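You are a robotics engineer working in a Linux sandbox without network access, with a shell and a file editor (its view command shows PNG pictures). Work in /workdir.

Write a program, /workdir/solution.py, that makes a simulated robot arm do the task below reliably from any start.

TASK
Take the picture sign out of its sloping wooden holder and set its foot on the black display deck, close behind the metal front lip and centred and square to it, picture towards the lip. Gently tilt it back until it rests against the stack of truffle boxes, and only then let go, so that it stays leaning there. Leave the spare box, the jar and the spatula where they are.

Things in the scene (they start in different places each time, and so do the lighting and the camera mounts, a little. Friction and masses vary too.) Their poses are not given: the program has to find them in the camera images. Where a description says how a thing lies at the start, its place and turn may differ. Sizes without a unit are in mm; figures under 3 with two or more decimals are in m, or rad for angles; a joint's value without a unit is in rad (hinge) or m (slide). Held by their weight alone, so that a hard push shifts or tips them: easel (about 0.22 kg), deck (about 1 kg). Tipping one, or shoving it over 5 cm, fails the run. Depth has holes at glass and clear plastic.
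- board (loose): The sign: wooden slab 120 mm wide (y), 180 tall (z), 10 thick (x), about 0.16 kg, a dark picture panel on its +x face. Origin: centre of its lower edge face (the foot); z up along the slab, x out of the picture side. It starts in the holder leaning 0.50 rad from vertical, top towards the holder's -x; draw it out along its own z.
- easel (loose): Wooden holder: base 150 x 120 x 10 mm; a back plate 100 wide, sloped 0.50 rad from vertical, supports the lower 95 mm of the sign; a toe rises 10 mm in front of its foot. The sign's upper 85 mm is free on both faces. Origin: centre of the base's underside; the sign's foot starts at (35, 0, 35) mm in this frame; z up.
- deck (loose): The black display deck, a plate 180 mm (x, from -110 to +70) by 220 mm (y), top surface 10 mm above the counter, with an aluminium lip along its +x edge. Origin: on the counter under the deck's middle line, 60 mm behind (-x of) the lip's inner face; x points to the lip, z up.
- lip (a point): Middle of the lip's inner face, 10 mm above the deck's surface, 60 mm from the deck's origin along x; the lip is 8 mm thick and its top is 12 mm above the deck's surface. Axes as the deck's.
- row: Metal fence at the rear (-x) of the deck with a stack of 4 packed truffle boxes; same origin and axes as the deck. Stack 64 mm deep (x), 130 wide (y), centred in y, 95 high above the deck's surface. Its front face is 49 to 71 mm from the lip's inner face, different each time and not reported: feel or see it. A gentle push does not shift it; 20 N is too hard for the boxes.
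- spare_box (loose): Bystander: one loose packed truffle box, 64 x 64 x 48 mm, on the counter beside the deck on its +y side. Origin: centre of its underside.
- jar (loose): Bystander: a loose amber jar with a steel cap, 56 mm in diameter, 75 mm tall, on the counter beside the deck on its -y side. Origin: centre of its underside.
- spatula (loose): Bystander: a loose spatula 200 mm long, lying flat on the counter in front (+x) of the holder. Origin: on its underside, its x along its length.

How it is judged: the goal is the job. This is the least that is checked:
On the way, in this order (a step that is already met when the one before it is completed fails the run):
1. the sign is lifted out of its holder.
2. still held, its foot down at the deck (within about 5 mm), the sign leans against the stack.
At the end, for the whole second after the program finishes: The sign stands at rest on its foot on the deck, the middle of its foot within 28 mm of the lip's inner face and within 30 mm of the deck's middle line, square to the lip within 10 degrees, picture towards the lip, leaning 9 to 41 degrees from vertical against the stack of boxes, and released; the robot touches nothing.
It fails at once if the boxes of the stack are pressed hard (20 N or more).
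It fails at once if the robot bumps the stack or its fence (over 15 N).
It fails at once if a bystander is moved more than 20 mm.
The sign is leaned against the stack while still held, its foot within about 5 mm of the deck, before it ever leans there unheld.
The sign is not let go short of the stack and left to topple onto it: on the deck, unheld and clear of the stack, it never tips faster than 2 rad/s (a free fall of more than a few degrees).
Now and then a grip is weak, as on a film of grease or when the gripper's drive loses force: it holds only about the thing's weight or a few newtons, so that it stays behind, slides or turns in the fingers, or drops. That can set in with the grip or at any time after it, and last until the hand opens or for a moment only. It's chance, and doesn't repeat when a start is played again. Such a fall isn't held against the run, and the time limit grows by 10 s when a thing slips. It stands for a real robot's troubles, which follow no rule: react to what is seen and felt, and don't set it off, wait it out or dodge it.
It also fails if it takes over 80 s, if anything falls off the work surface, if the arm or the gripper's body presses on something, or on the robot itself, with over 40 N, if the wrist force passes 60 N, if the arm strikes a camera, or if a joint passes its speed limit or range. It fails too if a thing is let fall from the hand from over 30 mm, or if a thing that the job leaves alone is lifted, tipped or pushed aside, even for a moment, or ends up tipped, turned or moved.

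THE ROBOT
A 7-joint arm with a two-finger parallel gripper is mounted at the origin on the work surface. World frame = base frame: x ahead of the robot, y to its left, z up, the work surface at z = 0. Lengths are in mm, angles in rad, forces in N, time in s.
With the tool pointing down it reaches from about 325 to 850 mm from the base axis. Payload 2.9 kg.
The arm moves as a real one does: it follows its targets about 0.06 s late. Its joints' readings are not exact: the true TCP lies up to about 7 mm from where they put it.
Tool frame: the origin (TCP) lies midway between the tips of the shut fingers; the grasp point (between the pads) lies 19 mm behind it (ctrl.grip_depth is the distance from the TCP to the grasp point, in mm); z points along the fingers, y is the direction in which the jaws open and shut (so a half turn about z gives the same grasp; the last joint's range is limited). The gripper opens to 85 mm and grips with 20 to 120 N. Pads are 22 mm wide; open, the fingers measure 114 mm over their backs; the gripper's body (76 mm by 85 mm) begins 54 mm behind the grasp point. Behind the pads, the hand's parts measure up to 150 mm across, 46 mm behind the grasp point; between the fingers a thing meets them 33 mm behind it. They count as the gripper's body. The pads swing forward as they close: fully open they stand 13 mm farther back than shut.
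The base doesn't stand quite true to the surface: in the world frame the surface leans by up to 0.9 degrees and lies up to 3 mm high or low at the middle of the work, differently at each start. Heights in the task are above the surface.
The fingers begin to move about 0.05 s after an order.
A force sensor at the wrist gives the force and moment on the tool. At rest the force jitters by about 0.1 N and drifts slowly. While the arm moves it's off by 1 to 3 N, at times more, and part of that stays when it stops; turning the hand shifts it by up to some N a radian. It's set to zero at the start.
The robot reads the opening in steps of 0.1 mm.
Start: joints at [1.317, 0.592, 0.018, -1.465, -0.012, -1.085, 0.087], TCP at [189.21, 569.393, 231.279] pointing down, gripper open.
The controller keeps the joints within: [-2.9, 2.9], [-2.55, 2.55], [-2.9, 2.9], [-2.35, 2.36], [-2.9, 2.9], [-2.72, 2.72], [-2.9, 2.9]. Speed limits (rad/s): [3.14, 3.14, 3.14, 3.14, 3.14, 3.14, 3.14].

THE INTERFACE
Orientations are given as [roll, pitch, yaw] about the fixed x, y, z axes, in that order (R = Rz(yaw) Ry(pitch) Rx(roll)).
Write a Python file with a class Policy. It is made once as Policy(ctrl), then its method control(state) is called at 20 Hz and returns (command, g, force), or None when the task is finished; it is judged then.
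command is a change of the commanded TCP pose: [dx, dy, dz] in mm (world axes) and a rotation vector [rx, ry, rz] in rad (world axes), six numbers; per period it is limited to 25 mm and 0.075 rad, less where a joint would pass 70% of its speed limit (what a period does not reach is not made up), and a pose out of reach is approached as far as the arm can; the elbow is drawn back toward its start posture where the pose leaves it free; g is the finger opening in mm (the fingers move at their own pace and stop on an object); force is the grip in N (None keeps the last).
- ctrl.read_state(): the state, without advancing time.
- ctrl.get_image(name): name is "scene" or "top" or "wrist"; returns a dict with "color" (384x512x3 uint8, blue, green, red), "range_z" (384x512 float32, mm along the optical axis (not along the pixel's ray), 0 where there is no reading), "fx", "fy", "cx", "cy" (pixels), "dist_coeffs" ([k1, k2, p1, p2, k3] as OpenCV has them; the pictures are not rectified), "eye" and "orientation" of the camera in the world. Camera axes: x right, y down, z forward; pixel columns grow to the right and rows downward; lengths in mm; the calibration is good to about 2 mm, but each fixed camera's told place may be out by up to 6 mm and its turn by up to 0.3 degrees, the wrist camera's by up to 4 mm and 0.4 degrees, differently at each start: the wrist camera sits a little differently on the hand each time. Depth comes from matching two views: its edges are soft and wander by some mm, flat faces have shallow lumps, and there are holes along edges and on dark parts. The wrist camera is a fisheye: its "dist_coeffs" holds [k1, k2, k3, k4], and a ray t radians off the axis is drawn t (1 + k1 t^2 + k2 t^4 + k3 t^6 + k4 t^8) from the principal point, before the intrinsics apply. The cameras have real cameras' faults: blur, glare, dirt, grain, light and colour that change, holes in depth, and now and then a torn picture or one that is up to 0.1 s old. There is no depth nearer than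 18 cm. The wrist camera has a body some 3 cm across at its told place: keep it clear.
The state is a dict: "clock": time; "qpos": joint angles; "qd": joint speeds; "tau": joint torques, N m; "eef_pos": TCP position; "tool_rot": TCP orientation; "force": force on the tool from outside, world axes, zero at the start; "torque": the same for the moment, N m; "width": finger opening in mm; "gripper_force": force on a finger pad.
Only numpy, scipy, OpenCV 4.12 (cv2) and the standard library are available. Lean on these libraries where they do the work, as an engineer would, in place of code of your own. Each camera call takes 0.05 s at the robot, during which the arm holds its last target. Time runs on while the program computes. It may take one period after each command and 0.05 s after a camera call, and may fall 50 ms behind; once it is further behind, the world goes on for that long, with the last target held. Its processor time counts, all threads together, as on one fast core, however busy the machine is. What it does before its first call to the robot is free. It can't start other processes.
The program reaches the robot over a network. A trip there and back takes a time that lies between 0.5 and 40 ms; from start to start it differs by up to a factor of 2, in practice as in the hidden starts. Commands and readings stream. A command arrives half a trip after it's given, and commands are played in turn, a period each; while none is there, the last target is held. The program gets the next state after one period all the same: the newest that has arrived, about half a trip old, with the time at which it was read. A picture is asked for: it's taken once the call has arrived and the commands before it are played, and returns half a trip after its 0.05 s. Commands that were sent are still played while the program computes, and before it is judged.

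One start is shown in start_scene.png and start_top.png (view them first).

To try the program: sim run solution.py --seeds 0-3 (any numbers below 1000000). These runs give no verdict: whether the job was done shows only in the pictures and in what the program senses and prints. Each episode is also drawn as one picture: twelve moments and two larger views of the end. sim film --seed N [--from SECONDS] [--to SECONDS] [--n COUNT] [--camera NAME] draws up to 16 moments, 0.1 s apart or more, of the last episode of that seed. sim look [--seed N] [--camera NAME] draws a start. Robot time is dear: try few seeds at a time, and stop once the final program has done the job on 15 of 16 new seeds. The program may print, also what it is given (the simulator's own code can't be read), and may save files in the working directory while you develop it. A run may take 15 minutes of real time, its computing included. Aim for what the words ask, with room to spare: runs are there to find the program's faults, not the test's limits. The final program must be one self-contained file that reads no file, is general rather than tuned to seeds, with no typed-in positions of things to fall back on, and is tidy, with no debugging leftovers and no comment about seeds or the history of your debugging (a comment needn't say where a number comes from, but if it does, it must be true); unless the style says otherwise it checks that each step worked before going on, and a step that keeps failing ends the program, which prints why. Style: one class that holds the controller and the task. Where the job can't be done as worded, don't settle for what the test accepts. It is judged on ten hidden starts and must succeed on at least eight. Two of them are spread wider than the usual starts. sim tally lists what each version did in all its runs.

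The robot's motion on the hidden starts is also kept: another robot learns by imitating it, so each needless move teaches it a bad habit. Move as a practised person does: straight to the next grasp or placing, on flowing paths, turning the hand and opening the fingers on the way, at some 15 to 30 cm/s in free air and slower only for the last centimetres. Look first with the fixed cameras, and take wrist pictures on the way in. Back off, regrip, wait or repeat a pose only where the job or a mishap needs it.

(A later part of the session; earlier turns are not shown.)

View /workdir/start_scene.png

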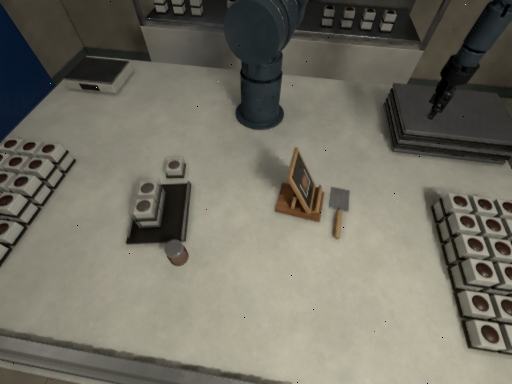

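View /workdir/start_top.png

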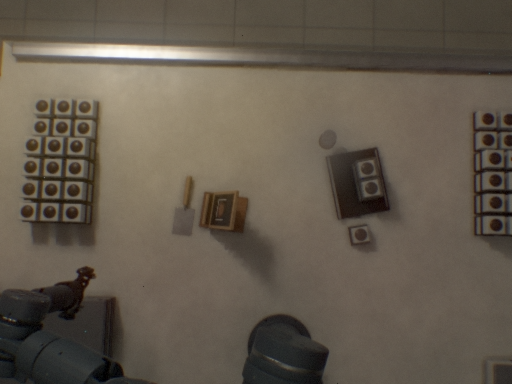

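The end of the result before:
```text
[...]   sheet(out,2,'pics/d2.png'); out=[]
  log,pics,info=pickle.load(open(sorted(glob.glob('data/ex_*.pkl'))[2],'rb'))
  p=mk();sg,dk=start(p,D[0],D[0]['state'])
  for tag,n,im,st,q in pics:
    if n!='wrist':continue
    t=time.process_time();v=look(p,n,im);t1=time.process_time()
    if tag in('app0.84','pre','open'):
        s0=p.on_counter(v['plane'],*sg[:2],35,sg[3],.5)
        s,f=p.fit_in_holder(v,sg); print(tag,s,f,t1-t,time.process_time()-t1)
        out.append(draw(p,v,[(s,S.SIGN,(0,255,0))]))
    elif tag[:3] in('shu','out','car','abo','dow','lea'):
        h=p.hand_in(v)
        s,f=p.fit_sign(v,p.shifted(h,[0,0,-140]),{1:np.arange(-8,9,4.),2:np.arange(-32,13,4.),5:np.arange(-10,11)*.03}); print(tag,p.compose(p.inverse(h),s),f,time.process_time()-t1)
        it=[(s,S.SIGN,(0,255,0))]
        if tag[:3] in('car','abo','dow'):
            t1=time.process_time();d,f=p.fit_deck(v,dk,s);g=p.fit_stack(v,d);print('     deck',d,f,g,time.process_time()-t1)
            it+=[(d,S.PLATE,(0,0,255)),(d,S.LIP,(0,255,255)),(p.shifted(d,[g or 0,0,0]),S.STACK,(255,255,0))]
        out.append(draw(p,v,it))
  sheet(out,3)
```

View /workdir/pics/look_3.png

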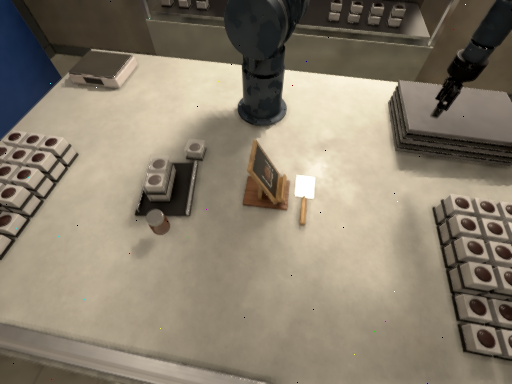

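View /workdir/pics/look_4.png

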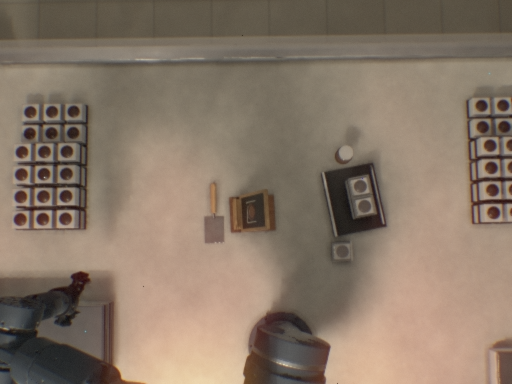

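```bash
cd /workdir && cat > q.py <<'E'
from off import *
import sys
np.set_printoptions(precision=2)
log,pics,fits=pickle.load(open(f'data/r_{sys.argv[1]}.pkl','rb'))
a,b=float(sys.argv[2]),float(sys.argv[3]); k=int(sys.argv[4]) if len(sys.argv)>4 else 1
for i,(st,q,tag,g,L,h) in list(enumerate(log))[::k]:
    if a<=st['clock']<=b: print('%.2f'%st['clock'],tag[:9],'z %.1f l %.3f'%(h[2],-h[4]),(h-q)[:3].round(1),np.array(st['qpos']),'%.2f'%np.abs(st['qd']).max(),L[:3].round(1),L[4].round(2),'%.1f'%st['width'])
E
python3 q.py 15402353 0 9.4 5; python3 q.py 15402353 9.4 11; echo; python3 q.py 15402391 0 10 5; python3 q.py 15402391 10 12
```

```bash
cd /workdir && python3 q.py 15402682 6.2 11.5; python3 show.py 15402353 15402391 15402682
```

View /workdir/pics/d.png

```text
0.00 grasp/tra z 228.9 l 0.001 [-3.  -1.2 -2.5] [ 1.32  0.59  0.02 -1.47 -0.01 -1.08  0.09] 0.01 [0. 0. 0.] -0.0 85.4
0.40 grasp/tra z 231.2 l 0.007 [-13.5  15.8  -1.5] [ 1.31  0.58  0.02 -1.49 -0.   -1.08  0.07] 0.23 [ 1.9 -0.9 -0. ] -0.1 59.1
0.65 grasp/tra z 235.0 l 0.031 [-16.1  26.2  -1.1] [ 1.25  0.53 -0.02 -1.57  0.05 -1.05  0.02] 0.42 [ 0.3 -1.3  1.8] -0.01 56.0
0.90 grasp/tra z 240.4 l 0.065 [-15.   25.6   0.5] [ 1.15  0.46 -0.06 -1.67  0.11 -1.02 -0.08] 0.44 [-0.3  0.8 -0.5] 0.06 56.0
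1.15 grasp/tra z 244.3 l 0.100 [-14.9  26.    0.7] [ 1.02  0.41 -0.1  -1.73  0.16 -1.02 -0.2 ] 0.53 [-0.1 -0.  -0.4] 0.09 56.0
1.40 grasp/tra z 248.1 l 0.130 [-11.   29.2   0.8] [ 0.88  0.39 -0.13 -1.76  0.21 -1.02 -0.32] 0.61 [ 1.2 -0.8 -0.8] 0.13 56.0
1.65 grasp/tra z 250.8 l 0.165 [-12.6  27.   -0.2] [ 0.72  0.38 -0.16 -1.77  0.25 -1.06 -0.45] 0.67 [ 0.5  0.3 -1. ] 0.15 56.0
1.90 grasp/tra z 257.6 l 0.198 [-15.1  25.5   2.8] [ 0.55  0.39 -0.17 -1.74  0.28 -1.11 -0.58] 0.71 [ 0.1  1.7 -1.8] 0.18 56.0
2.15 grasp/tra z 260.9 l 0.232 [-15.5  25.4   2.4] [ 0.37  0.42 -0.18 -1.68  0.3  -1.18 -0.68] 0.72 [-0.2  0.4 -1.3] 0.2 56.0
2.40 grasp/tra z 265.0 l 0.263 [-15.9  21.6   2.8] [ 0.19  0.48 -0.17 -1.59  0.31 -1.25 -0.76] 0.69 [2.4 1.  0.9] 0.25 56.0
2.65 grasp/tra z 268.6 l 0.298 [-16.4  22.7   2.7] [ 0.02  0.54 -0.14 -1.47  0.31 -1.34 -0.81] 0.66 [ 0.7  0.7 -1.7] 0.27 56.0
2.90 grasp/tra z 272.3 l 0.338 [-16.1  25.9   2.6] [-0.14  0.62 -0.09 -1.32  0.3  -1.44 -0.82] 0.66 [1.  0.2 0.8] 0.28 56.0
3.15 grasp/tra z 276.0 l 0.373 [-16.1  25.9   2.6] [-0.28  0.71 -0.02 -1.14  0.28 -1.55 -0.81] 0.81 [1.2 1.  2.6] 0.33 56.0
3.40 grasp/tra z 279.9 l 0.408 [-15.9  26.1   2.7] [-0.41  0.82  0.07 -0.91  0.24 -1.69 -0.76] 1.05 [ 1.3 -1.   0.6] 0.36 56.0
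3.65 grasp/tra z 285.0 l 0.442 [-15.4  26.    4.1] [-0.52  0.97  0.22 -0.58  0.16 -1.89 -0.67] 1.76 [0.7 1.4 1.1] 0.38 56.0
3.90 grasp/tra z 269.4 l 0.472 [-16.1  34.3  -3.9] [-0.59  1.12  0.64 -0.23 -0.19 -2.13 -0.58] 2.27 [ 1.3  1.  -5.2] 0.47 56.0
4.15 grasp/tra z 256.5 l 0.490 [-14.5  16.8  17.1] [-0.69  1.11  0.92 -0.34 -0.4  -2.11 -0.52] 1.34 [-0.1  1.5  2.1] 0.54 56.0
4.40 grasp/tra z 218.6 l 0.483 [-17.9  23.6   4.3] [-0.69  1.05  0.68 -0.6  -0.18 -1.88 -0.53] 0.53 [ 1.2  1.5 -0.5] 0.39 56.0
4.65 grasp/tra z 214.6 l 0.483 [-17.6  26.8   0.3] [-0.69  1.04  0.67 -0.62 -0.16 -1.86 -0.53] 0.02 [ 0.2  1.9 -1.1] 0.43 56.0
4.90 grasp/tra z 222.4 l 0.477 [-0.8  9.   8. ] [-0.69  1.05  0.69 -0.57 -0.18 -1.88 -0.53] 0.62 [ 1.9  1.5 -0.3] 0.35 56.0
5.15 grasp/fol z 215.4 l 0.495 [ 3.7 -4.4  3.7] [-0.69  1.15  0.86 -0.36 -0.34 -2.01 -0.51] 0.70 [-0.7  2.2 -1.1] 0.58 56.0
5.46 grasp/fol z 196.0 l 0.501 [ 3.7 -6.8  8.5] [-0.71  1.12  0.77 -0.51 -0.24 -1.9  -0.49] 0.94 [ 0.1  2.2 -1.4] 0.45 56.0
5.71 grasp/fol z 173.1 l 0.494 [ 3.9 -5.5 10.3] [-0.72  1.08  0.68 -0.66 -0.16 -1.76 -0.49] 0.41 [ 0.7  0.9 -0.7] 0.41 56.0
5.96 grasp/fol z 157.5 l 0.496 [ 1.2 -3.8  1.1] [-0.72  1.08  0.65 -0.71 -0.13 -1.71 -0.5 ] 0.06 [ 1.   1.4 -0.9] 0.42 37.5
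6.21 grasp z 156.5 l 0.492 [ 3.3 -0.2  0.6] [-0.71  1.08  0.64 -0.72 -0.13 -1.7  -0.5 ] 0.06 [ 1.7  1.5 -0.7] 0.41 15.3
6.46 carry/tra z 158.0 l 0.494 [  0.9   7.  -13.2] [-0.7   1.08  0.64 -0.72 -0.12 -1.71 -0.5 ] 0.27 [-0.4  0.3 -5.1] 0.73 9.8
6.71 carry/tra z 204.6 l 0.483 [ -0.6  10.9 -17.5] [-0.7   1.08  0.7  -0.56 -0.18 -1.85 -0.5 ] 1.13 [-0.1  1.5 -3.4] 0.65 9.8
6.96 carry/tra z 244.1 l 0.487 [  6.8  12.  -28.6] [-0.73  1.14  1.13 -0.33 -0.56 -2.1  -0.45] 2.10 [-1.   0.2 -5.4] 0.74 9.8
7.21 carry/tra z 269.2 l 0.487 [  7.3 -11.7 -21.6] [-0.78  1.05  1.04 -0.51 -0.41 -2.01 -0.36] 1.70 [-1.5  1.3 -2.3] 0.75 9.8
7.46 carry/tra z 281.4 l 0.434 [  6.7 -23.8 -11. ] [-0.78  0.84  0.79 -0.91 -0.14 -1.7  -0.28] 1.29 [ 1.7  2.1 -3.8] 0.53 9.8
7.71 carry/tra z 284.1 l 0.389 [  6.7 -25.5  -9.8] [-0.71  0.68  0.66 -1.16 -0.02 -1.48 -0.2 ] 0.83 [ 0.   2.7 -3.4] 0.55 9.8
7.96 carry/tra z 285.9 l 0.345 [  7.1 -24.8  -9.6] [-0.59  0.57  0.56 -1.34  0.05 -1.33 -0.09] 0.59 [ 1.1  1.5 -1.9] 0.49 9.8
8.21 carry/tra z 287.9 l 0.302 [  7.4 -24.3  -9.1] [-0.44  0.49  0.49 -1.46  0.09 -1.22  0.05] 0.65 [ 0.1  2.4 -2.5] 0.43 9.8
8.46 carry/tra z 289.9 l 0.263 [  7.3 -22.4  -8.6] [-0.28  0.43  0.42 -1.54  0.09 -1.13  0.23] 0.81 [-1.3  1.3 -2.8] 0.4 9.8
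8.71 carry/tra z 291.5 l 0.223 [  6.6 -21.   -8.5] [-0.1   0.4   0.38 -1.58  0.06 -1.08  0.45] 0.92 [ 0.9  1.3 -3.4] 0.33 9.8
8.96 carry/tra z 292.5 l 0.177 [  3.5 -21.8  -9. ] [ 0.08  0.4   0.34 -1.59  0.01 -1.07  0.69] 0.96 [ 0.7  2.4 -0.9] 0.26 9.8
9.21 carry/tra z 296.6 l 0.151 [ 4.3 -6.3  6. ] [ 0.25  0.41  0.32 -1.55 -0.04 -1.07  0.92] 0.67 [ 0.4  2.4 -1.2] 0.03 9.8
9.41 carry/tra z 275.1 l 0.125 [-1.7  8.4 18.6] [ 0.32  0.46  0.29 -1.54 -0.06 -1.05  1.  ] 0.43 [ 0.8  4.1 -0.7] 0.22 9.8
9.46 carry/tra z 267.8 l 0.131 [ 2.2 11.6 20.8] [ 0.33  0.47  0.28 -1.55 -0.07 -1.03  1.  ] 0.49 [3.7 1.8 2. ] -0.1 9.8
9.51 carry/tra z 257.0 l 0.131 [ 3.1 11.6 17.9] [ 0.34  0.48  0.27 -1.56 -0.07 -1.01  1.  ] 0.46 [ 1.8  3.7 -1.9] 0.06 9.8
9.56 carry/tra z 245.3 l 0.127 [ 2.4  9.8 12.5] [ 0.34  0.49  0.27 -1.57 -0.07 -0.99  1.  ] 0.38 [ 0.4  1.8 -5. ] 0.2 9.8
9.61 carry/tra z 235.5 l 0.123 [1.6 8.2 7.5] [ 0.34  0.51  0.26 -1.58 -0.07 -0.97  1.  ] 0.32 [ 0.4  3.1 -3.5] 0.28 9.8
9.66 set_down/ z 228.3 l 0.122 [2.5 8.1 5. ] [ 0.35  0.51  0.25 -1.59 -0.07 -0.95  1.  ] 0.27 [-0.6  3.  -3.6] 0.23 9.8
9.76 set_down/ z 219.0 l 0.121 [3.9 8.7 1.1] [ 0.35  0.53  0.24 -1.59 -0.07 -0.94  0.99] 0.26 [-0.3  4.5 -2.9] 0.25 9.8
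9.81 set_down/ z 215.9 l 0.134 [ 5.8 10.5  3.5] [ 0.35  0.53  0.24 -1.61 -0.06 -0.91  0.98] 0.71 [ 1.2  1.2 -0.3] 0.2 9.8
9.86 set_down/ z 209.7 l 0.158 [ 5.1 13.9  2.7] [ 0.35  0.52  0.24 -1.63 -0.04 -0.87  0.95] 0.87 [ 1.9  2.7 -0.9] -0.01 9.8
9.91 set_down/ z 200.4 l 0.178 [ 2.6 14.4 -1. ] [ 0.34  0.52  0.24 -1.66 -0.01 -0.83  0.93] 0.78 [ 1.7  4.4 -3.8] 0.15 9.8
9.96 set_down/ z 193.0 l 0.196 [ 0.7 12.6 -2.2] [ 0.33  0.52  0.23 -1.69  0.01 -0.79  0.9 ] 0.76 [-0.5  5.2 -2.5] 0.45 9.8
10.01 set_down/ z 187.8 l 0.219 [ 0.7 12.1 -1.2] [ 0.32  0.52  0.23 -1.71  0.03 -0.75  0.87] 0.77 [-0.1  2.7 -1.3] 0.33 9.8
10.06 set_down/ z 182.4 l 0.242 [ 0.9 11.5 -0.4] [ 0.31  0.52  0.23 -1.73  0.05 -0.71  0.84] 0.74 [ 0.7  4.4 -2.4] 0.26 9.8
10.11 set_down/ z 176.7 l 0.260 [1.2 9.4 0.2] [ 0.3   0.52  0.23 -1.75  0.08 -0.68  0.81] 0.63 [-1.7  3.1 -2.1] 0.39 9.8
10.16 set_down/ z 172.1 l 0.274 [1.5 7.2 1.7] [ 0.29  0.52  0.23 -1.77  0.09 -0.65  0.79] 0.52 [-2.2  3.  -4. ] 0.52 9.8
10.21 set_down/ z 169.1 l 0.287 [2.4 6.5 4. ] [ 0.28  0.52  0.23 -1.78  0.11 -0.63  0.77] 0.43 [-0.9  3.8 -2.4] 0.49 9.8
10.26 set_down/ z 165.5 l 0.296 [3.4 7.2 4.2] [ 0.28  0.52  0.23 -1.79  0.12 -0.61  0.76] 0.33 [-0.5  2.4 -1.9] 0.39 9.8
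10.31 set_down/ z 160.2 l 0.300 [3.1 8.7 1.8] [ 0.28  0.53  0.23 -1.8   0.12 -0.59  0.75] 0.21 [-0.7  4.5 -3.1] 0.43 9.8
10.36 set_down/ z 154.8 l 0.301 [ 2.6 10.1 -1.1] [ 0.28  0.54  0.23 -1.8   0.12 -0.58  0.74] 0.18 [ 0.9  4.1 -2.9] 0.32 9.8
10.41 set_down/ z 152.4 l 0.302 [0. 0. 0.] [ 0.28  0.55  0.23 -1.8   0.13 -0.58  0.74] 0.11 [ 5.2 14.  49.2] -0.65 9.8
10.46 carry/tra z 151.1 l 0.302 [ 2.  -1.5 -3.1] [ 0.28  0.55  0.22 -1.79  0.13 -0.58  0.74] 0.16 [ 4.1 16.1 67.4] -1.41 9.8

0.00 grasp/tra z 228.9 l 0.001 [-2.8 -1.1 -2.5] [ 1.32  0.59  0.02 -1.47 -0.01 -1.08  0.09] 0.01 [0. 0. 0.] -0.01 85.4
0.41 grasp/tra z 231.0 l 0.006 [-11.4  16.7  -1.7] [ 1.31  0.58  0.02 -1.49 -0.   -1.08  0.08] 0.27 [ 1.3 -1.4 -0.9] -0.12 59.1
0.66 grasp/tra z 234.6 l 0.028 [-13.4  28.3  -1.2] [ 1.26  0.52 -0.02 -1.59  0.05 -1.04  0.02] 0.50 [ 1.   0.1 -0.6] -0.03 56.0
0.91 grasp/tra z 239.9 l 0.060 [-12.3  27.7   0.6] [ 1.18  0.44 -0.07 -1.71  0.11 -1.   -0.07] 0.42 [-0.   0.3  1.5] 0.04 56.0
1.16 grasp/tra z 243.7 l 0.093 [-12.3  27.9   0.9] [ 1.08  0.38 -0.11 -1.79  0.16 -0.99 -0.19] 0.50 [ 1.  -1.5 -2.1] 0.07 56.0
1.41 grasp/tra z 247.3 l 0.122 [-10.  30.   1.] [ 0.95  0.33 -0.16 -1.85  0.21 -0.99 -0.32] 0.57 [-0.1  0.   0. ] 0.11 56.0
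1.66 grasp/tra z 250.7 l 0.151 [-8.  30.5  0.9] [ 0.8   0.31 -0.2  -1.87  0.25 -1.01 -0.47] 0.66 [-0.1 -1.7 -1.2] 0.13 56.0
1.91 grasp/tra z 253.8 l 0.184 [-12.4  27.7   0.5] [ 0.62  0.31 -0.23 -1.87  0.28 -1.06 -0.62] 0.73 [0.4 0.8 0.7] 0.14 56.0
2.16 grasp/tra z 259.0 l 0.213 [-12.2  28.1   2.2] [ 0.43  0.34 -0.25 -1.83  0.29 -1.12 -0.76] 0.77 [0.6 1.  1. ] 0.2 56.0
2.41 grasp/tra z 262.2 l 0.244 [-12.4  27.6   1.9] [ 0.24  0.39 -0.26 -1.75  0.3  -1.19 -0.88] 0.77 [ 0.2  1.2 -0.3] 0.21 56.0
2.66 grasp/tra z 266.1 l 0.274 [-13.3  25.4   2.4] [ 0.05  0.46 -0.24 -1.65  0.31 -1.27 -0.97] 0.73 [0.5 1.6 0.5] 0.24 56.0
2.91 grasp/tra z 269.5 l 0.310 [-12.6  28.5   2.3] [-0.13  0.53 -0.21 -1.52  0.31 -1.36 -1.02] 0.68 [-0.2 -0.1 -1.1] 0.25 56.0
3.16 grasp/tra z 273.0 l 0.342 [-12.6  28.7   2.3] [-0.29  0.62 -0.15 -1.36  0.29 -1.46 -1.03] 0.70 [0.8 2.6 0.4] 0.3 56.0
3.41 grasp/tra z 276.6 l 0.374 [-12.4  28.9   2.4] [-0.44  0.71 -0.08 -1.16  0.26 -1.58 -1.02] 0.86 [-0.5  1.3 -2.5] 0.32 56.0
3.66 grasp/tra z 280.3 l 0.407 [-12.   29.1   2.6] [-0.57  0.83  0.02 -0.92  0.22 -1.73 -0.97] 1.12 [ 0.4  0.3 -2.3] 0.33 56.0
3.91 grasp/tra z 285.5 l 0.438 [-11.5  28.8   4.3] [-0.68  0.98  0.18 -0.56  0.13 -1.95 -0.88] 1.94 [-0.1  2.2 -0.4] 0.37 56.0
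4.16 grasp/tra z 269.6 l 0.466 [-12.9  42.3  -3.9] [-0.75  1.12  0.59 -0.26 -0.22 -2.16 -0.8 ] 2.26 [-0.7  0.2 -5.1] 0.46 56.0
4.41 grasp/tra z 255.6 l 0.484 [-11.5  25.7  16.3] [-0.84  1.11  0.88 -0.34 -0.43 -2.16 -0.74] 1.47 [-2.3  2.7  2.4] 0.53 56.0
4.66 grasp/tra z 219.2 l 0.477 [-15.3  32.1   5. ] [-0.84  1.04  0.63 -0.62 -0.2  -1.93 -0.74] 0.56 [-0.7 -0.2 -0.7] 0.39 56.0
4.91 grasp/tra z 215.1 l 0.476 [-14.9  35.1   1. ] [-0.84  1.04  0.61 -0.65 -0.19 -1.9  -0.75] 0.02 [ 0.   1.7 -0.5] 0.39 56.0
5.16 grasp/tra z 221.1 l 0.466 [0.4 9.3 6.5] [-0.84  1.05  0.63 -0.59 -0.2  -1.92 -0.75] 0.59 [ 0.3  1.3 -0.9] 0.33 56.0
5.41 grasp/tra z 215.0 l 0.482 [ 0.8 -2.1  0.8] [-0.85  1.17  0.86 -0.32 -0.42 -2.1  -0.73] 1.36 [-2.3  0.7 -0.3] 0.55 56.0
5.71 grasp/fol z 199.6 l 0.503 [ 4.  -8.4  4.6] [-0.89  1.14  0.85 -0.45 -0.37 -2.03 -0.7 ] 1.08 [-1.6  0.7 -1.3] 0.45 56.0
5.96 grasp/fol z 180.2 l 0.494 [ 2.9 -8.3 11.2] [-0.9   1.09  0.72 -0.65 -0.25 -1.87 -0.7 ] 0.53 [-0.  -0.3 -1.1] 0.4 56.0
6.21 grasp/fol z 159.6 l 0.497 [ 0.  -3.9 -0.4] [-0.9   1.08  0.67 -0.73 -0.21 -1.79 -0.71] 0.09 [-0.9  1.6 -1.3] 0.43 42.5
6.46 grasp z 158.7 l 0.492 [-0.3 -5.7 -0.8] [-0.9   1.07  0.66 -0.73 -0.2  -1.78 -0.72] 0.10 [-0.4  2.  -0.6] 0.42 19.3
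6.71 carry/tra z 158.9 l 0.493 [  0.2   3.2 -10.9] [-0.89  1.08  0.64 -0.73 -0.19 -1.78 -0.72] 0.18 [-2.6  2.2 -4.2] 0.83 9.8
6.96 carry/tra z 199.8 l 0.481 [ -1.7   8.  -15.3] [-0.88  1.08  0.7  -0.58 -0.24 -1.91 -0.72] 1.12 [-3.   1.8 -4.6] 0.62 9.8
7.21 carry/tra z 233.6 l 0.484 [  3.6  13.3 -34.8] [-0.9   1.15  1.12 -0.35 -0.62 -2.16 -0.69] 2.25 [-1.7 -1.  -6. ] 0.75 9.8
7.46 carry/tra z 256.1 l 0.502 [ -1.2  -8.4 -33.2] [-0.97  1.1   1.24 -0.48 -0.63 -2.15 -0.59] 1.99 [-3.1  3.  -2.4] 0.72 9.8
7.71 carry/tra z 269.4 l 0.453 [ -1.  -21.3 -20.8] [-0.98  0.91  0.94 -0.85 -0.3  -1.86 -0.51] 1.35 [ 1.4 -0.5 -3.5] 0.51 9.8
7.96 carry/tra z 271.5 l 0.416 [ -2.4 -25.1 -19.3] [-0.93  0.76  0.81 -1.11 -0.15 -1.65 -0.46] 0.81 [ 0.6  0.9 -3.4] 0.55 9.8
8.21 carry/tra z 272.4 l 0.382 [ -1.5 -24.4 -19.1] [-0.83  0.65  0.72 -1.27 -0.06 -1.5  -0.4 ] 0.57 [-3.   1.9 -1.4] 0.52 9.8
8.46 carry/tra z 273.4 l 0.347 [ -1.  -24.  -18.7] [-0.71  0.57  0.64 -1.4   0.   -1.38 -0.33] 0.52 [-2.5  0.4 -0.7] 0.48 9.8
8.71 carry/tra z 274.4 l 0.313 [ -0.7 -23.6 -18.3] [-0.57  0.51  0.59 -1.48  0.04 -1.29 -0.23] 0.58 [-0.6  1.2  0.1] 0.44 9.8
8.96 carry/tra z 275.4 l 0.279 [ -0.5 -23.3 -18. ] [-0.42  0.47  0.54 -1.53  0.05 -1.22 -0.1 ] 0.63 [-0.2  1.5 -2.7] 0.39 9.8
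9.21 carry/tra z 276.4 l 0.255 [ -1.3 -19.8 -17.7] [-0.26  0.45  0.5  -1.55  0.05 -1.17  0.05] 0.65 [ 2.2  2.1 -2.8] 0.32 9.8
9.46 carry/tra z 276.7 l 0.216 [ -7.1 -21.2 -18. ] [-0.1   0.45  0.47 -1.54  0.01 -1.15  0.21] 0.67 [-0.1  1.7 -2.1] 0.31 9.8
9.71 carry/tra z 281.2 l 0.183 [ -4.5 -21.  -14.1] [ 0.05  0.48  0.45 -1.49 -0.04 -1.14  0.38] 0.67 [-1.7  1.2 -1.6] 0.28 9.8
9.96 carry/tra z 281.9 l 0.155 [ -2.4 -18.8 -13.3] [ 0.2   0.53  0.44 -1.4  -0.1  -1.17  0.54] 0.63 [-0.7  2.2 -3.5] 0.22 9.8
10.01 carry/tra z 282.0 l 0.149 [ -2.4 -16.2 -11. ] [ 0.23  0.54  0.44 -1.38 -0.11 -1.18  0.57] 0.59 [-1.   0.7 -1.6] 0.21 9.8
10.06 carry/tra z 281.8 l 0.143 [ -2.4 -11.6  -7.6] [ 0.25  0.56  0.44 -1.35 -0.12 -1.19  0.6 ] 0.52 [ 0.6  0.4 -2.8] 0.16 9.8
10.11 carry/tra z 280.3 l 0.139 [-2.4 -5.7 -4.1] [ 0.28  0.57  0.44 -1.33 -0.13 -1.2   0.62] 0.45 [-0.   2.3 -1.6] 0.06 9.8
10.16 carry/tra z 276.9 l 0.136 [-2.6 -0.  -1.2] [ 0.3   0.59  0.44 -1.32 -0.14 -1.2   0.64] 0.38 [ 0.2  0.8 -1.1] 0.04 9.8
10.21 carry/tra z 271.7 l 0.131 [-3.3  4.4  1.4] [ 0.32  0.6   0.43 -1.31 -0.15 -1.2   0.66] 0.30 [ 1.5 -1.1 -1.6] -0.02 9.8
10.26 carry/tra z 264.9 l 0.124 [-5.   6.9  4.1] [ 0.33  0.61  0.43 -1.3  -0.15 -1.2   0.67] 0.25 [ 1.6  1.9 -2. ] -0.02 9.8
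10.31 carry/tra z 256.5 l 0.117 [-5.8  8.5  6.4] [ 0.34  0.63  0.42 -1.3  -0.16 -1.19  0.67] 0.27 [-0.7  3.5 -1.7] 0.24 9.8
10.36 carry/tra z 247.5 l 0.119 [-2.5 11.2  7. ] [ 0.35  0.64  0.41 -1.3  -0.16 -1.17  0.67] 0.48 [ 0.9  0.3 -2.3] 0.02 9.8
10.41 carry/tra z 237.8 l 0.121 [ 0.8 11.7  5.3] [ 0.35  0.65  0.4  -1.31 -0.16 -1.15  0.67] 0.45 [-0.4  1.4 -1.7] 0.09 9.8
10.46 carry/tra z 227.3 l 0.119 [ 1.6 10.1  1.1] [ 0.35  0.66  0.39 -1.32 -0.16 -1.13  0.67] 0.36 [-0.3  2.2 -3. ] 0.17 9.8
10.51 carry/tra z 217.3 l 0.116 [ 1.   8.3 -4.1] [ 0.36  0.67  0.38 -1.33 -0.16 -1.11  0.67] 0.28 [-0.1  1.8 -3.7] 0.25 9.8
10.56 set_down/ z 209.9 l 0.114 [ 1.9  5.7 -6.3] [ 0.36  0.68  0.37 -1.33 -0.16 -1.1   0.67] 0.25 [-0.1  2.2 -3.6] 0.22 9.8
10.66 set_down/ z 200.9 l 0.112 [ 3.   3.9 -9.4] [ 0.37  0.69  0.37 -1.34 -0.16 -1.08  0.67] 0.11 [-0.9  2.6 -3.3] 0.16 9.8
10.71 set_down/ z 198.7 l 0.113 [ 4.9  2.7 -5.7] [ 0.37  0.69  0.36 -1.34 -0.16 -1.07  0.66] 0.27 [-1.4  1.3 -0. ] 0.28 9.8
10.76 set_down/ z 194.7 l 0.117 [ 6.1  3.7 -3.6] [ 0.37  0.7   0.36 -1.35 -0.16 -1.06  0.65] 0.36 [0.9 0.5 0.8] 0.19 9.8
10.81 set_down/ z 187.5 l 0.121 [ 4.5  5.5 -4.6] [ 0.38  0.7   0.36 -1.36 -0.15 -1.04  0.64] 0.32 [ 0.8  1.3 -0.8] 0.12 9.8
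10.86 set_down/ z 179.5 l 0.122 [ 2.1  6.5 -6.4] [ 0.39  0.71  0.35 -1.37 -0.15 -1.02  0.63] 0.28 [ 1.   0.5 -0.4] 0.15 9.8
10.91 set_down/ z 172.2 l 0.122 [ 0.7  7.2 -7.4] [ 0.39  0.72  0.35 -1.38 -0.15 -1.01  0.63] 0.29 [-0.3  1.  -0.9] 0.16 9.8
10.96 set_down/ z 165.0 l 0.123 [-0.   7.9 -8.2] [ 0.39  0.73  0.34 -1.38 -0.15 -1.    0.62] 0.29 [ 0.2  0.4 -0.4] 0.14 9.8
11.01 set_down/ z 157.9 l 0.124 [-0.6  8.5 -9.9] [ 0.4   0.73  0.34 -1.39 -0.15 -0.98  0.62] 0.24 [ 2.4  0.8 -0.1] 0.13 9.8
11.06 set_down/ z 155.9 l 0.124 [0. 0. 0.] [ 0.4   0.74  0.33 -1.38 -0.15 -0.97  0.61] 0.15 [ 1.3 14.5 54.3] -0.21 9.8
11.11 carry/tra z 153.7 l 0.124 [ 2.3  0.6 -4. ] [ 0.41  0.74  0.32 -1.38 -0.15 -0.97  0.61] 0.26 [ 0.3 16.9 66.1] -0.03 9.8
```

```text
6.21 carry/tra z 265.0 l 0.113 [ 2.2  0.2 22.9] [-0.35  0.63  0.05 -1.27  0.09 -1.25 -0.29] 0.43 [-0.8 -2.2 -2.6] 0.19 9.8
6.26 carry/tra z 254.1 l 0.114 [ 1.5  0.7 18.1] [-0.35  0.64  0.05 -1.28  0.09 -1.23 -0.29] 0.38 [ 2.2 -2.4 -2.7] 0.14 9.8
6.31 carry/tra z 244.9 l 0.114 [ 0.8  0.7 13.7] [-0.35  0.65  0.05 -1.3   0.09 -1.22 -0.29] 0.31 [ 1.4 -3.2 -3.5] 0.19 9.8
6.36 set_down/ z 237.9 l 0.114 [ 0.8  2.2 10.9] [-0.35  0.66  0.05 -1.3   0.09 -1.2  -0.29] 0.25 [-0.5 -3.1 -1.7] 0.22 9.8
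6.46 set_down/ z 230.0 l 0.115 [0.6 4.6 7.8] [-0.35  0.66  0.05 -1.31  0.09 -1.19 -0.3 ] 0.25 [-0.9 -3.6 -3.4] 0.1 9.8
6.51 set_down/ z 229.8 l 0.121 [ 1.5  4.6 12.5] [-0.36  0.66  0.06 -1.31  0.09 -1.19 -0.31] 0.38 [ 1.8 -3.8 -0.6] -0.06 9.8
6.56 set_down/ z 226.7 l 0.137 [ 1.   1.5 14.3] [-0.38  0.67  0.07 -1.31  0.1  -1.19 -0.33] 0.53 [-0.8 -4.   1. ] 0.19 9.8
6.61 set_down/ z 219.6 l 0.159 [-0.5 -1.3 12.2] [-0.41  0.68  0.08 -1.31  0.11 -1.19 -0.36] 0.50 [-2.7 -2.3 -2.5] 0.44 9.8
6.66 set_down/ z 213.2 l 0.183 [-1.5 -1.6 10.8] [-0.43  0.69  0.1  -1.3   0.13 -1.2  -0.38] 0.45 [-1.7 -2.5 -1.8] 0.33 9.8
6.71 set_down/ z 208.2 l 0.206 [-1.6 -1.3 11.4] [-0.45  0.7   0.11 -1.3   0.14 -1.2  -0.4 ] 0.44 [ 1.4 -4.2 -0.1] 0.28 9.8
6.76 set_down/ z 202.6 l 0.229 [-1.7 -1.8 11.9] [-0.47  0.71  0.12 -1.29  0.15 -1.21 -0.42] 0.44 [ 0.1 -4.2 -1. ] 0.34 9.8
6.81 set_down/ z 196.8 l 0.251 [-1.8 -2.7 12.3] [-0.49  0.73  0.14 -1.28  0.16 -1.22 -0.44] 0.41 [-0.3 -3.5 -0.7] 0.35 9.8
6.86 set_down/ z 190.8 l 0.270 [-2.1 -4.3 12.4] [-0.51  0.74  0.15 -1.27  0.16 -1.23 -0.45] 0.36 [-0.2 -2.3  0.5] 0.4 9.8
6.91 set_down/ z 184.0 l 0.286 [-2.6 -5.9 11.9] [-0.53  0.75  0.16 -1.27  0.17 -1.23 -0.47] 0.27 [-1.8 -2.9 -0.7] 0.53 9.8
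6.96 set_down/ z 177.1 l 0.300 [-3.1 -6.3 10.5] [-0.54  0.77  0.17 -1.27  0.17 -1.23 -0.48] 0.23 [-2.  -3.2 -1.2] 0.56 9.8
7.01 set_down/ z 170.7 l 0.311 [-3.8 -5.1  8.1] [-0.55  0.78  0.17 -1.27  0.18 -1.23 -0.48] 0.19 [-0.6 -3.  -1.6] 0.56 9.8
7.06 set_down/ z 165.3 l 0.319 [-4.8 -3.   5.7] [-0.55  0.78  0.18 -1.27  0.18 -1.23 -0.49] 0.14 [-1.  -3.4 -2.6] 0.53 9.8
7.11 set_down/ z 161.7 l 0.322 [-3.9 -1.3  4.5] [-0.55  0.79  0.18 -1.27  0.18 -1.23 -0.49] 0.14 [-0.4 -1.3 -2.7] 0.46 9.8
7.16 set_down/ z 159.9 l 0.320 [-0.6 -1.2  5.2] [-0.55  0.79  0.18 -1.27  0.18 -1.22 -0.49] 0.18 [-0.8 -2.5 -1.4] 0.44 9.8
7.21 set_down/ z 159.0 l 0.318 [ 1.7 -2.1  6.7] [-0.55  0.79  0.18 -1.27  0.18 -1.21 -0.49] 0.12 [-0.8 -3.7 -0.9] 0.52 9.8
7.26 set_down/ z 157.7 l 0.317 [ 2.1 -2.1  6.9] [-0.55  0.79  0.18 -1.27  0.18 -1.21 -0.49] 0.08 [-1.2 -3.1 -0.3] 0.53 9.8
7.31 set_down/ z 155.6 l 0.318 [ 2.  -0.8  6.3] [-0.55  0.8   0.19 -1.27  0.18 -1.2  -0.49] 0.08 [-0.2 -2.2 -0.8] 0.49 9.8
7.36 set_down/ z 154.7 l 0.318 [0. 0. 0.] [-0.55  0.8   0.19 -1.27  0.18 -1.2  -0.49] 0.05 [ 0.8 -1.8 17.7] -0.23 9.8
7.41 carry/tra z 154.6 l 0.318 [-0.   0.2 -1.9] [-0.55  0.8   0.19 -1.27  0.18 -1.2  -0.49] 0.03 [ 2.7 -0.4 25.4] -0.76 9.8
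7.46 carry/tra z 154.5 l 0.319 [ 0.1  0.6 -3.7] [-0.55  0.8   0.19 -1.27  0.18 -1.2  -0.49] 0.03 [ 2.1 -0.  25.8] -0.73 9.8
7.51 carry/tra z 154.6 l 0.320 [ 0.3  1.9 -7.1] [-0.55  0.8   0.19 -1.27  0.18 -1.2  -0.49] 0.03 [ 1.4  1.6 26.6] -0.32 9.8
7.56 carry/tra z 154.6 l 0.321 [  0.4   3.3 -12.3] [-0.55  0.8   0.19 -1.27  0.18 -1.2  -0.49] 0.04 [ 1.8  1.7 26.4] -0.36 9.8
7.61 carry/tra z 154.7 l 0.323 [  0.2   5.4 -19. ] [-0.56  0.8   0.19 -1.27  0.18 -1.2  -0.49] 0.08 [-0.5 -2.5 10.1] 0.47 9.8
7.66 carry/tra z 155.9 l 0.328 [0. 0. 0.] [-0.56  0.8   0.2  -1.27  0.18 -1.21 -0.49] 0.24 [-0.6 -1.7 -3.2] 0.43 9.8
7.71 carry/tra z 160.2 l 0.330 [0. 0. 0.] [-0.56  0.79  0.2  -1.27  0.18 -1.22 -0.49] 0.11 [ 3.2 -0.6 -1.6] 0.17 9.8
7.76 carry/tra z 162.6 l 0.326 [ 1.8 -1.5  0.7] [-0.56  0.79  0.2  -1.26  0.17 -1.22 -0.49] 0.04 [-2.4 -3.1  3.4] 0.67 9.8
7.81 carry/tra z 160.1 l 0.331 [0. 0. 0.] [-0.56  0.79  0.2  -1.27  0.18 -1.22 -0.49] 0.08 [-0.5 -3.1 -1.7] 0.43 9.8
7.86 carry/tra z 158.5 l 0.335 [-0.   2.4 -3.2] [-0.56  0.79  0.21 -1.27  0.18 -1.22 -0.49] 0.05 [ 0.1 -2.4 -4.6] 0.39 9.8
7.91 carry/tra z 160.5 l 0.333 [ 1.5  1.9 -2.9] [-0.56  0.79  0.21 -1.27  0.18 -1.22 -0.49] 0.06 [-1.3 -3.2  0. ] 0.55 9.8
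7.96 carry/tra z 161.4 l 0.332 [ 2.1  2.4 -5.4] [-0.56  0.79  0.21 -1.27  0.17 -1.22 -0.49] 0.04 [-0.  -2.8  0.6] 0.47 9.8
8.01 carry/tra z 159.7 l 0.333 [  1.1   4.  -12. ] [-0.56  0.79  0.21 -1.27  0.17 -1.22 -0.48] 0.04 [ 0.1 -2.5 -2. ] 0.48 9.8
8.06 carry/tra z 159.7 l 0.335 [ -0.6   5.8 -18.7] [-0.57  0.79  0.21 -1.27  0.17 -1.22 -0.48] 0.18 [-1.  -3.9 -3.6] 0.59 9.8
8.11 carry/tra z 163.4 l 0.338 [ -3.2   7.7 -23. ] [-0.57  0.79  0.21 -1.26  0.17 -1.24 -0.48] 0.32 [-0.1 -1.4 -3.2] 0.5 9.8
8.16 carry/tra z 170.4 l 0.339 [ -3.6   8.8 -25.5] [-0.57  0.78  0.22 -1.26  0.17 -1.25 -0.48] 0.36 [-0.8 -2.9 -2.2] 0.5 9.8
8.21 carry/tra z 180.0 l 0.337 [ -2.5   8.8 -26.9] [-0.58  0.77  0.22 -1.24  0.17 -1.27 -0.48] 0.38 [-0.8 -1.9 -1. ] 0.51 9.8
8.26 carry/tra z 190.9 l 0.335 [ -1.3   8.8 -28.4] [-0.58  0.76  0.22 -1.23  0.16 -1.29 -0.47] 0.45 [-1.1 -4.1 -2.2] 0.52 9.8
8.31 carry/tra z 202.4 l 0.335 [ -1.    9.4 -30.3] [-0.59  0.76  0.23 -1.21  0.16 -1.32 -0.47] 0.54 [-1.3 -4.3 -2. ] 0.53 9.8
8.36 carry/tra z 214.7 l 0.336 [ -1.1   9.9 -31.3] [-0.6   0.75  0.23 -1.19  0.16 -1.35 -0.47] 0.61 [-0.9 -6.8 -2.4] 0.49 9.8
8.41 carry/tra z 228.3 l 0.336 [ -1.1   8.8 -30.1] [-0.6   0.74  0.24 -1.17  0.15 -1.38 -0.46] 0.64 [ 0.5 -4.5 -3.4] 0.48 9.8
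8.46 carry/tra z 242.3 l 0.335 [ -0.8   5.5 -27.1] [-0.61  0.73  0.25 -1.15  0.15 -1.41 -0.46] 0.60 [-1.4 -3.8 -2.4] 0.47 9.8
8.51 carry/tra z 255.3 l 0.332 [ -0.6   0.6 -23.6] [-0.62  0.72  0.25 -1.13  0.14 -1.44 -0.45] 0.48 [-1.4 -1.7 -0.1] 0.51 9.8
8.56 carry/tra z 266.4 l 0.326 [ -0.6  -4.8 -20.4] [-0.62  0.71  0.25 -1.11  0.14 -1.46 -0.44] 0.32 [-2.3 -2.4 -0.1] 0.59 9.8
8.61 carry/tra z 275.8 l 0.317 [ -0.6  -9.7 -17.2] [-0.62  0.7   0.25 -1.1   0.13 -1.47 -0.44] 0.24 [-0.  -2.7 -0.1] 0.44 9.8
8.66 carry/tra z 283.8 l 0.305 [ -0.9 -15.2 -13.6] [-0.61  0.69  0.25 -1.1   0.13 -1.47 -0.42] 0.27 [-2.6 -0.8 -2.3] 0.58 9.8
8.71 carry/tra z 292.1 l 0.288 [  0.8 -20.2  -8.2] [-0.6   0.67  0.25 -1.11  0.12 -1.47 -0.41] 0.36 [-3.9 -6.3  1. ] 0.78 9.8
8.76 carry/tra z 299.4 l 0.269 [ -0.4 -22.3  -2.1] [-0.58  0.66  0.24 -1.12  0.11 -1.47 -0.4 ] 0.49 [-0.3 -1.6  1.3] 0.31 9.8
8.81 carry/tra z 303.5 l 0.243 [  0.1 -23.5   2.7] [-0.55  0.64  0.23 -1.14  0.1  -1.45 -0.38] 0.60 [-1.4 -3.8  1.8] 0.37 9.8
8.86 carry/tra z 304.8 l 0.212 [  0.1 -21.8   6.5] [-0.52  0.62  0.21 -1.17  0.09 -1.42 -0.36] 0.72 [-2.9 -2.9 -2.2] 0.47 9.8
8.91 carry/tra z 305.6 l 0.182 [  0.5 -16.   11.6] [-0.48  0.6   0.19 -1.21  0.07 -1.39 -0.34] 0.73 [-0.9 -2.2 -2.6] 0.3 9.8
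8.96 carry/tra z 305.6 l 0.158 [ 1.2 -8.9 17.8] [-0.45  0.58  0.18 -1.24  0.06 -1.36 -0.32] 0.60 [ 0.8 -2.7 -0.8] 0.01 9.8
9.01 carry/tra z 303.1 l 0.139 [ 1.6 -3.9 23.7] [-0.42  0.57  0.17 -1.26  0.05 -1.33 -0.3 ] 0.51 [ 1.6 -2.3  0.5] -0.02 9.8
9.06 carry/tra z 297.7 l 0.124 [ 1.6 -0.5 28.7] [-0.4   0.57  0.16 -1.28  0.04 -1.31 -0.29] 0.51 [ 0.1 -3.  -0. ] 0.09 9.8
9.11 carry/tra z 290.1 l 0.115 [ 1.5  2.2 31.8] [-0.39  0.57  0.15 -1.3   0.04 -1.28 -0.28] 0.51 [ 0.8 -2.8 -2.4] 0.14 9.8
9.16 carry/tra z 282.5 l 0.110 [ 1.7  3.7 33.4] [-0.38  0.57  0.15 -1.32  0.04 -1.26 -0.28] 0.49 [ 0.6 -3.  -2.9] 0.04 9.8
9.21 carry/tra z 274.3 l 0.107 [ 2.6  2.8 32.9] [-0.38  0.58  0.14 -1.33  0.03 -1.23 -0.28] 0.45 [-0.3 -4.  -0.5] 0.11 9.8
9.26 carry/tra z 263.7 l 0.107 [ 2.1  1.1 28.5] [-0.38  0.59  0.14 -1.34  0.03 -1.21 -0.28] 0.37 [-2.  -3.1 -2.1] 0.22 9.8
9.31 carry/tra z 253.6 l 0.108 [ 1.1  0.2 23. ] [-0.38  0.6   0.14 -1.35  0.03 -1.2  -0.28] 0.29 [-1.1 -2.  -3.8] 0.26 9.8
9.36 set_down/ z 246.0 l 0.108 [ 1.1  3.1 19.8] [-0.38  0.61  0.14 -1.36  0.03 -1.18 -0.29] 0.27 [ 0.6 -2.9 -4.3] 0.15 9.8
9.46 set_down/ z 235.3 l 0.108 [ 0.6  6.2 14.2] [-0.38  0.62  0.13 -1.37  0.03 -1.17 -0.29] 0.21 [-1.2 -2.  -3.3] 0.19 9.8
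9.51 set_down/ z 233.2 l 0.112 [ 1.1  9.7 17.2] [-0.38  0.62  0.14 -1.37  0.04 -1.17 -0.31] 0.32 [ 1.8 -5.  -0.7] 0.02 9.8
9.56 set_down/ z 228.4 l 0.124 [-0.2 10.7 17.6] [-0.4   0.63  0.14 -1.37  0.05 -1.17 -0.32] 0.36 [ 2.4 -2.6  0.6] -0.06 9.8
9.61 set_down/ z 220.5 l 0.140 [-2.   8.8 14.8] [-0.42  0.65  0.15 -1.36  0.06 -1.17 -0.34] 0.41 [-1.4 -2.4 -2.5] 0.3 9.8
9.66 set_down/ z 213.5 l 0.154 [-2.2  7.3 13.1] [-0.44  0.66  0.15 -1.36  0.06 -1.17 -0.36] 0.36 [-1.  -1.4 -2.5] 0.32 9.8
9.71 set_down/ z 208.2 l 0.168 [-0.4  6.1 13.4] [-0.45  0.67  0.16 -1.35  0.07 -1.17 -0.37] 0.34 [ 0.5 -3.6 -1.1] 0.26 9.8
9.76 set_down/ z 202.5 l 0.182 [ 0.2  4.6 13.6] [-0.47  0.68  0.17 -1.34  0.08 -1.17 -0.39] 0.33 [-0.7 -4.7 -1.1] 0.28 9.8
9.81 set_down/ z 196.5 l 0.195 [-0.6  2.9 13.8] [-0.49  0.7   0.18 -1.34  0.08 -1.17 -0.4 ] 0.28 [-1.2 -2.4  1.8] 0.34 9.8
9.86 set_down/ z 190.6 l 0.207 [-0.9  1.2 14.2] [-0.5   0.71  0.18 -1.33  0.09 -1.17 -0.42] 0.23 [-0.7 -2.1  0.8] 0.39 9.8
9.91 set_down/ z 184.2 l 0.217 [-1.5  0.2 13.6] [-0.51  0.72  0.19 -1.33  0.09 -1.17 -0.42] 0.22 [-0.9 -4.3  0.9] 0.4 9.8
9.96 set_down/ z 177.4 l 0.226 [-3.5  0.1 11.1] [-0.51  0.73  0.19 -1.33  0.09 -1.17 -0.43] 0.21 [-0.4 -3.7 -1.5] 0.4 9.8
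10.01 set_down/ z 171.2 l 0.231 [-4.2  0.2  8. ] [-0.52  0.74  0.19 -1.33  0.09 -1.17 -0.43] 0.18 [-1.  -1.2 -2.9] 0.34 9.8
10.06 set_down/ z 166.7 l 0.230 [-1.3 -0.4  6. ] [-0.51  0.75  0.19 -1.33  0.1  -1.16 -0.44] 0.23 [-1.3 -2.6 -2.4] 0.43 9.8
10.11 set_down/ z 164.2 l 0.228 [ 1.6 -0.7  5.9] [-0.51  0.75  0.19 -1.33  0.1  -1.15 -0.44] 0.15 [-0.2 -3.8 -2. ] 0.35 9.8
10.16 set_down/ z 162.4 l 0.228 [ 2.4 -1.1  6.7] [-0.51  0.75  0.19 -1.33  0.1  -1.14 -0.44] 0.08 [-1.  -3.7 -1.5] 0.36 9.8
10.21 set_down/ z 160.5 l 0.227 [ 1.8 -1.4  6.4] [-0.51  0.75  0.19 -1.33  0.1  -1.14 -0.44] 0.09 [-1.4 -2.6 -1.6] 0.38 9.8
10.26 set_down/ z 158.3 l 0.228 [ 1.5 -0.9  5.7] [-0.51  0.76  0.19 -1.33  0.1  -1.13 -0.44] 0.09 [-0.7 -3.5 -1.7] 0.38 9.8
10.31 set_down/ z 156.1 l 0.228 [ 1.3 -0.1  4.9] [-0.51  0.76  0.19 -1.34  0.1  -1.13 -0.44] 0.07 [-0.6 -3.4 -1.6] 0.31 9.8
10.36 set_down z 154.2 l 0.229 [ 0.9 -0.1  3.4] [-0.51  0.76  0.19 -1.34  0.1  -1.13 -0.44] 0.05 [-0.8 -2.8 -1.2] 0.33 9.8
10.41 set_down z 152.5 l 0.229 [ 0.7 -0.3  2.1] [-0.51  0.76  0.19 -1.34  0.1  -1.12 -0.44] 0.05 [-1.1 -2.7 -0.6] 0.4 9.8
10.46 set_down z 151.2 l 0.229 [0.5 0.  1.1] [-0.51  0.76  0.19 -1.34  0.1  -1.12 -0.44] 0.02 [-1.2 -2.8 -1.3] 0.37 9.8
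10.51 set_down z 150.6 l 0.230 [0.4 0.4 0.9] [-0.51  0.76  0.19 -1.34  0.1  -1.12 -0.44] 0.01 [-0.5 -3.  -2. ] 0.31 9.8
10.56 set_down z 150.5 l 0.230 [0.4 0.3 1.1] [-0.51  0.76  0.19 -1.34  0.1  -1.12 -0.44] 0.02 [-0.4 -2.9 -1.5] 0.34 9.8
10.61 set_down z 150.4 l 0.229 [ 0.5 -0.   1.3] [-0.51  0.76  0.19 -1.34  0.1  -1.12 -0.44] 0.02 [-0.8 -2.9 -1.6] 0.37 9.8
10.66 set_down z 150.1 l 0.229 [0.6 0.  1.3] [-0.51  0.76  0.19 -1.34  0.1  -1.12 -0.44] 0.02 [-1.  -3.  -1.9] 0.36 9.8
10.71 set_down z 149.7 l 0.229 [0.6 0.3 1.3] [-0.51  0.76  0.19 -1.34  0.1  -1.12 -0.44] 0.01 [-0.9 -3.1 -2.1] 0.32 9.8
10.76 set_down z 149.2 l 0.229 [0.5 0.3 1.2] [-0.51  0.76  0.19 -1.34  0.1  -1.12 -0.44] 0.01 [-0.7 -3.3 -1.7] 0.34 9.8
10.81 set_down z 148.7 l 0.230 [0.3 0.2 1.1] [-0.51  0.77  0.19 -1.34  0.1  -1.12 -0.44] 0.01 [-1.2 -2.9 -1.8] 0.36 9.8
10.86 set_down z 148.2 l 0.230 [0.3 0.3 0.9] [-0.51  0.77  0.19 -1.34  0.1  -1.12 -0.44] 0.01 [-1.1 -2.9 -1.5] 0.35 9.8
10.91 lean_back z 147.9 l 0.230 [ 0.6 -0.1 -4.3] [-0.51  0.77  0.19 -1.34  0.1  -1.12 -0.44] 0.02 [-0.4 -2.   1.9] 0.33 9.8
10.96 lean_back z 147.8 l 0.231 [ 0.8  0.1 -4.4] [-0.51  0.77  0.19 -1.34  0.1  -1.12 -0.44] 0.01 [-0.4 -2.1  1.8] 0.28 9.8
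11.01 lean_back z 147.8 l 0.231 [ 0.9  0.6 -4.4] [-0.51  0.77  0.19 -1.34  0.1  -1.12 -0.44] 0.02 [-1.  -2.7  1.1] 0.38 9.8
11.06 lean_back z 147.8 l 0.233 [ 1.2  1.6 -4.4] [-0.52  0.77  0.19 -1.34  0.1  -1.12 -0.44] 0.04 [-0.2 -3.2 -0.1] 0.3 9.8
11.11 lean_back z 147.9 l 0.237 [-0.2  2.6 -4.1] [-0.52  0.77  0.19 -1.34  0.1  -1.12 -0.45] 0.14 [-1.6 -4.3 -1.1] 0.36 9.8
11.16 lean_back z 148.2 l 0.245 [-4.   4.2 -3.3] [-0.52  0.77  0.2  -1.34  0.1  -1.13 -0.45] 0.21 [-0.5 -1.2 -2. ] 0.3 9.8
11.21 lean_back z 149.8 l 0.251 [-4.5  4.3 -0.6] [-0.53  0.77  0.2  -1.34  0.11 -1.14 -0.45] 0.16 [ 0.1 -0.5 -1.7] 0.31 9.8
11.26 lean_back z 151.8 l 0.256 [-1.4  2.2  2.3] [-0.54  0.77  0.21 -1.33  0.11 -1.14 -0.46] 0.20 [-0.6 -2.1 -0.2] 0.35 9.8
11.31 lean_back z 152.4 l 0.262 [ 2.3 -0.3 -1.5] [-0.55  0.77  0.21 -1.32  0.11 -1.15 -0.46] 0.17 [-1.2 -2.9  0. ] 0.45 9.8
11.36 lean_back z 151.3 l 0.272 [ 2.2 -1.  -2.5] [-0.56  0.78  0.22 -1.31  0.11 -1.16 -0.47] 0.25 [-1.8 -3.1 -0.9] 0.56 9.8
11.41 lean_back z 150.9 l 0.285 [-1.8  1.  -3.7] [-0.56  0.78  0.22 -1.31  0.12 -1.17 -0.47] 0.34 [ 0.  -1.9 -1.6] 0.42 9.8
11.46 lean_back z 152.7 l 0.294 [-3.7  2.1 -0.8] [-0.57  0.78  0.23 -1.3   0.12 -1.19 -0.47] 0.15 [ 0.4 -1.5 -0.2] 0.36 9.8
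```

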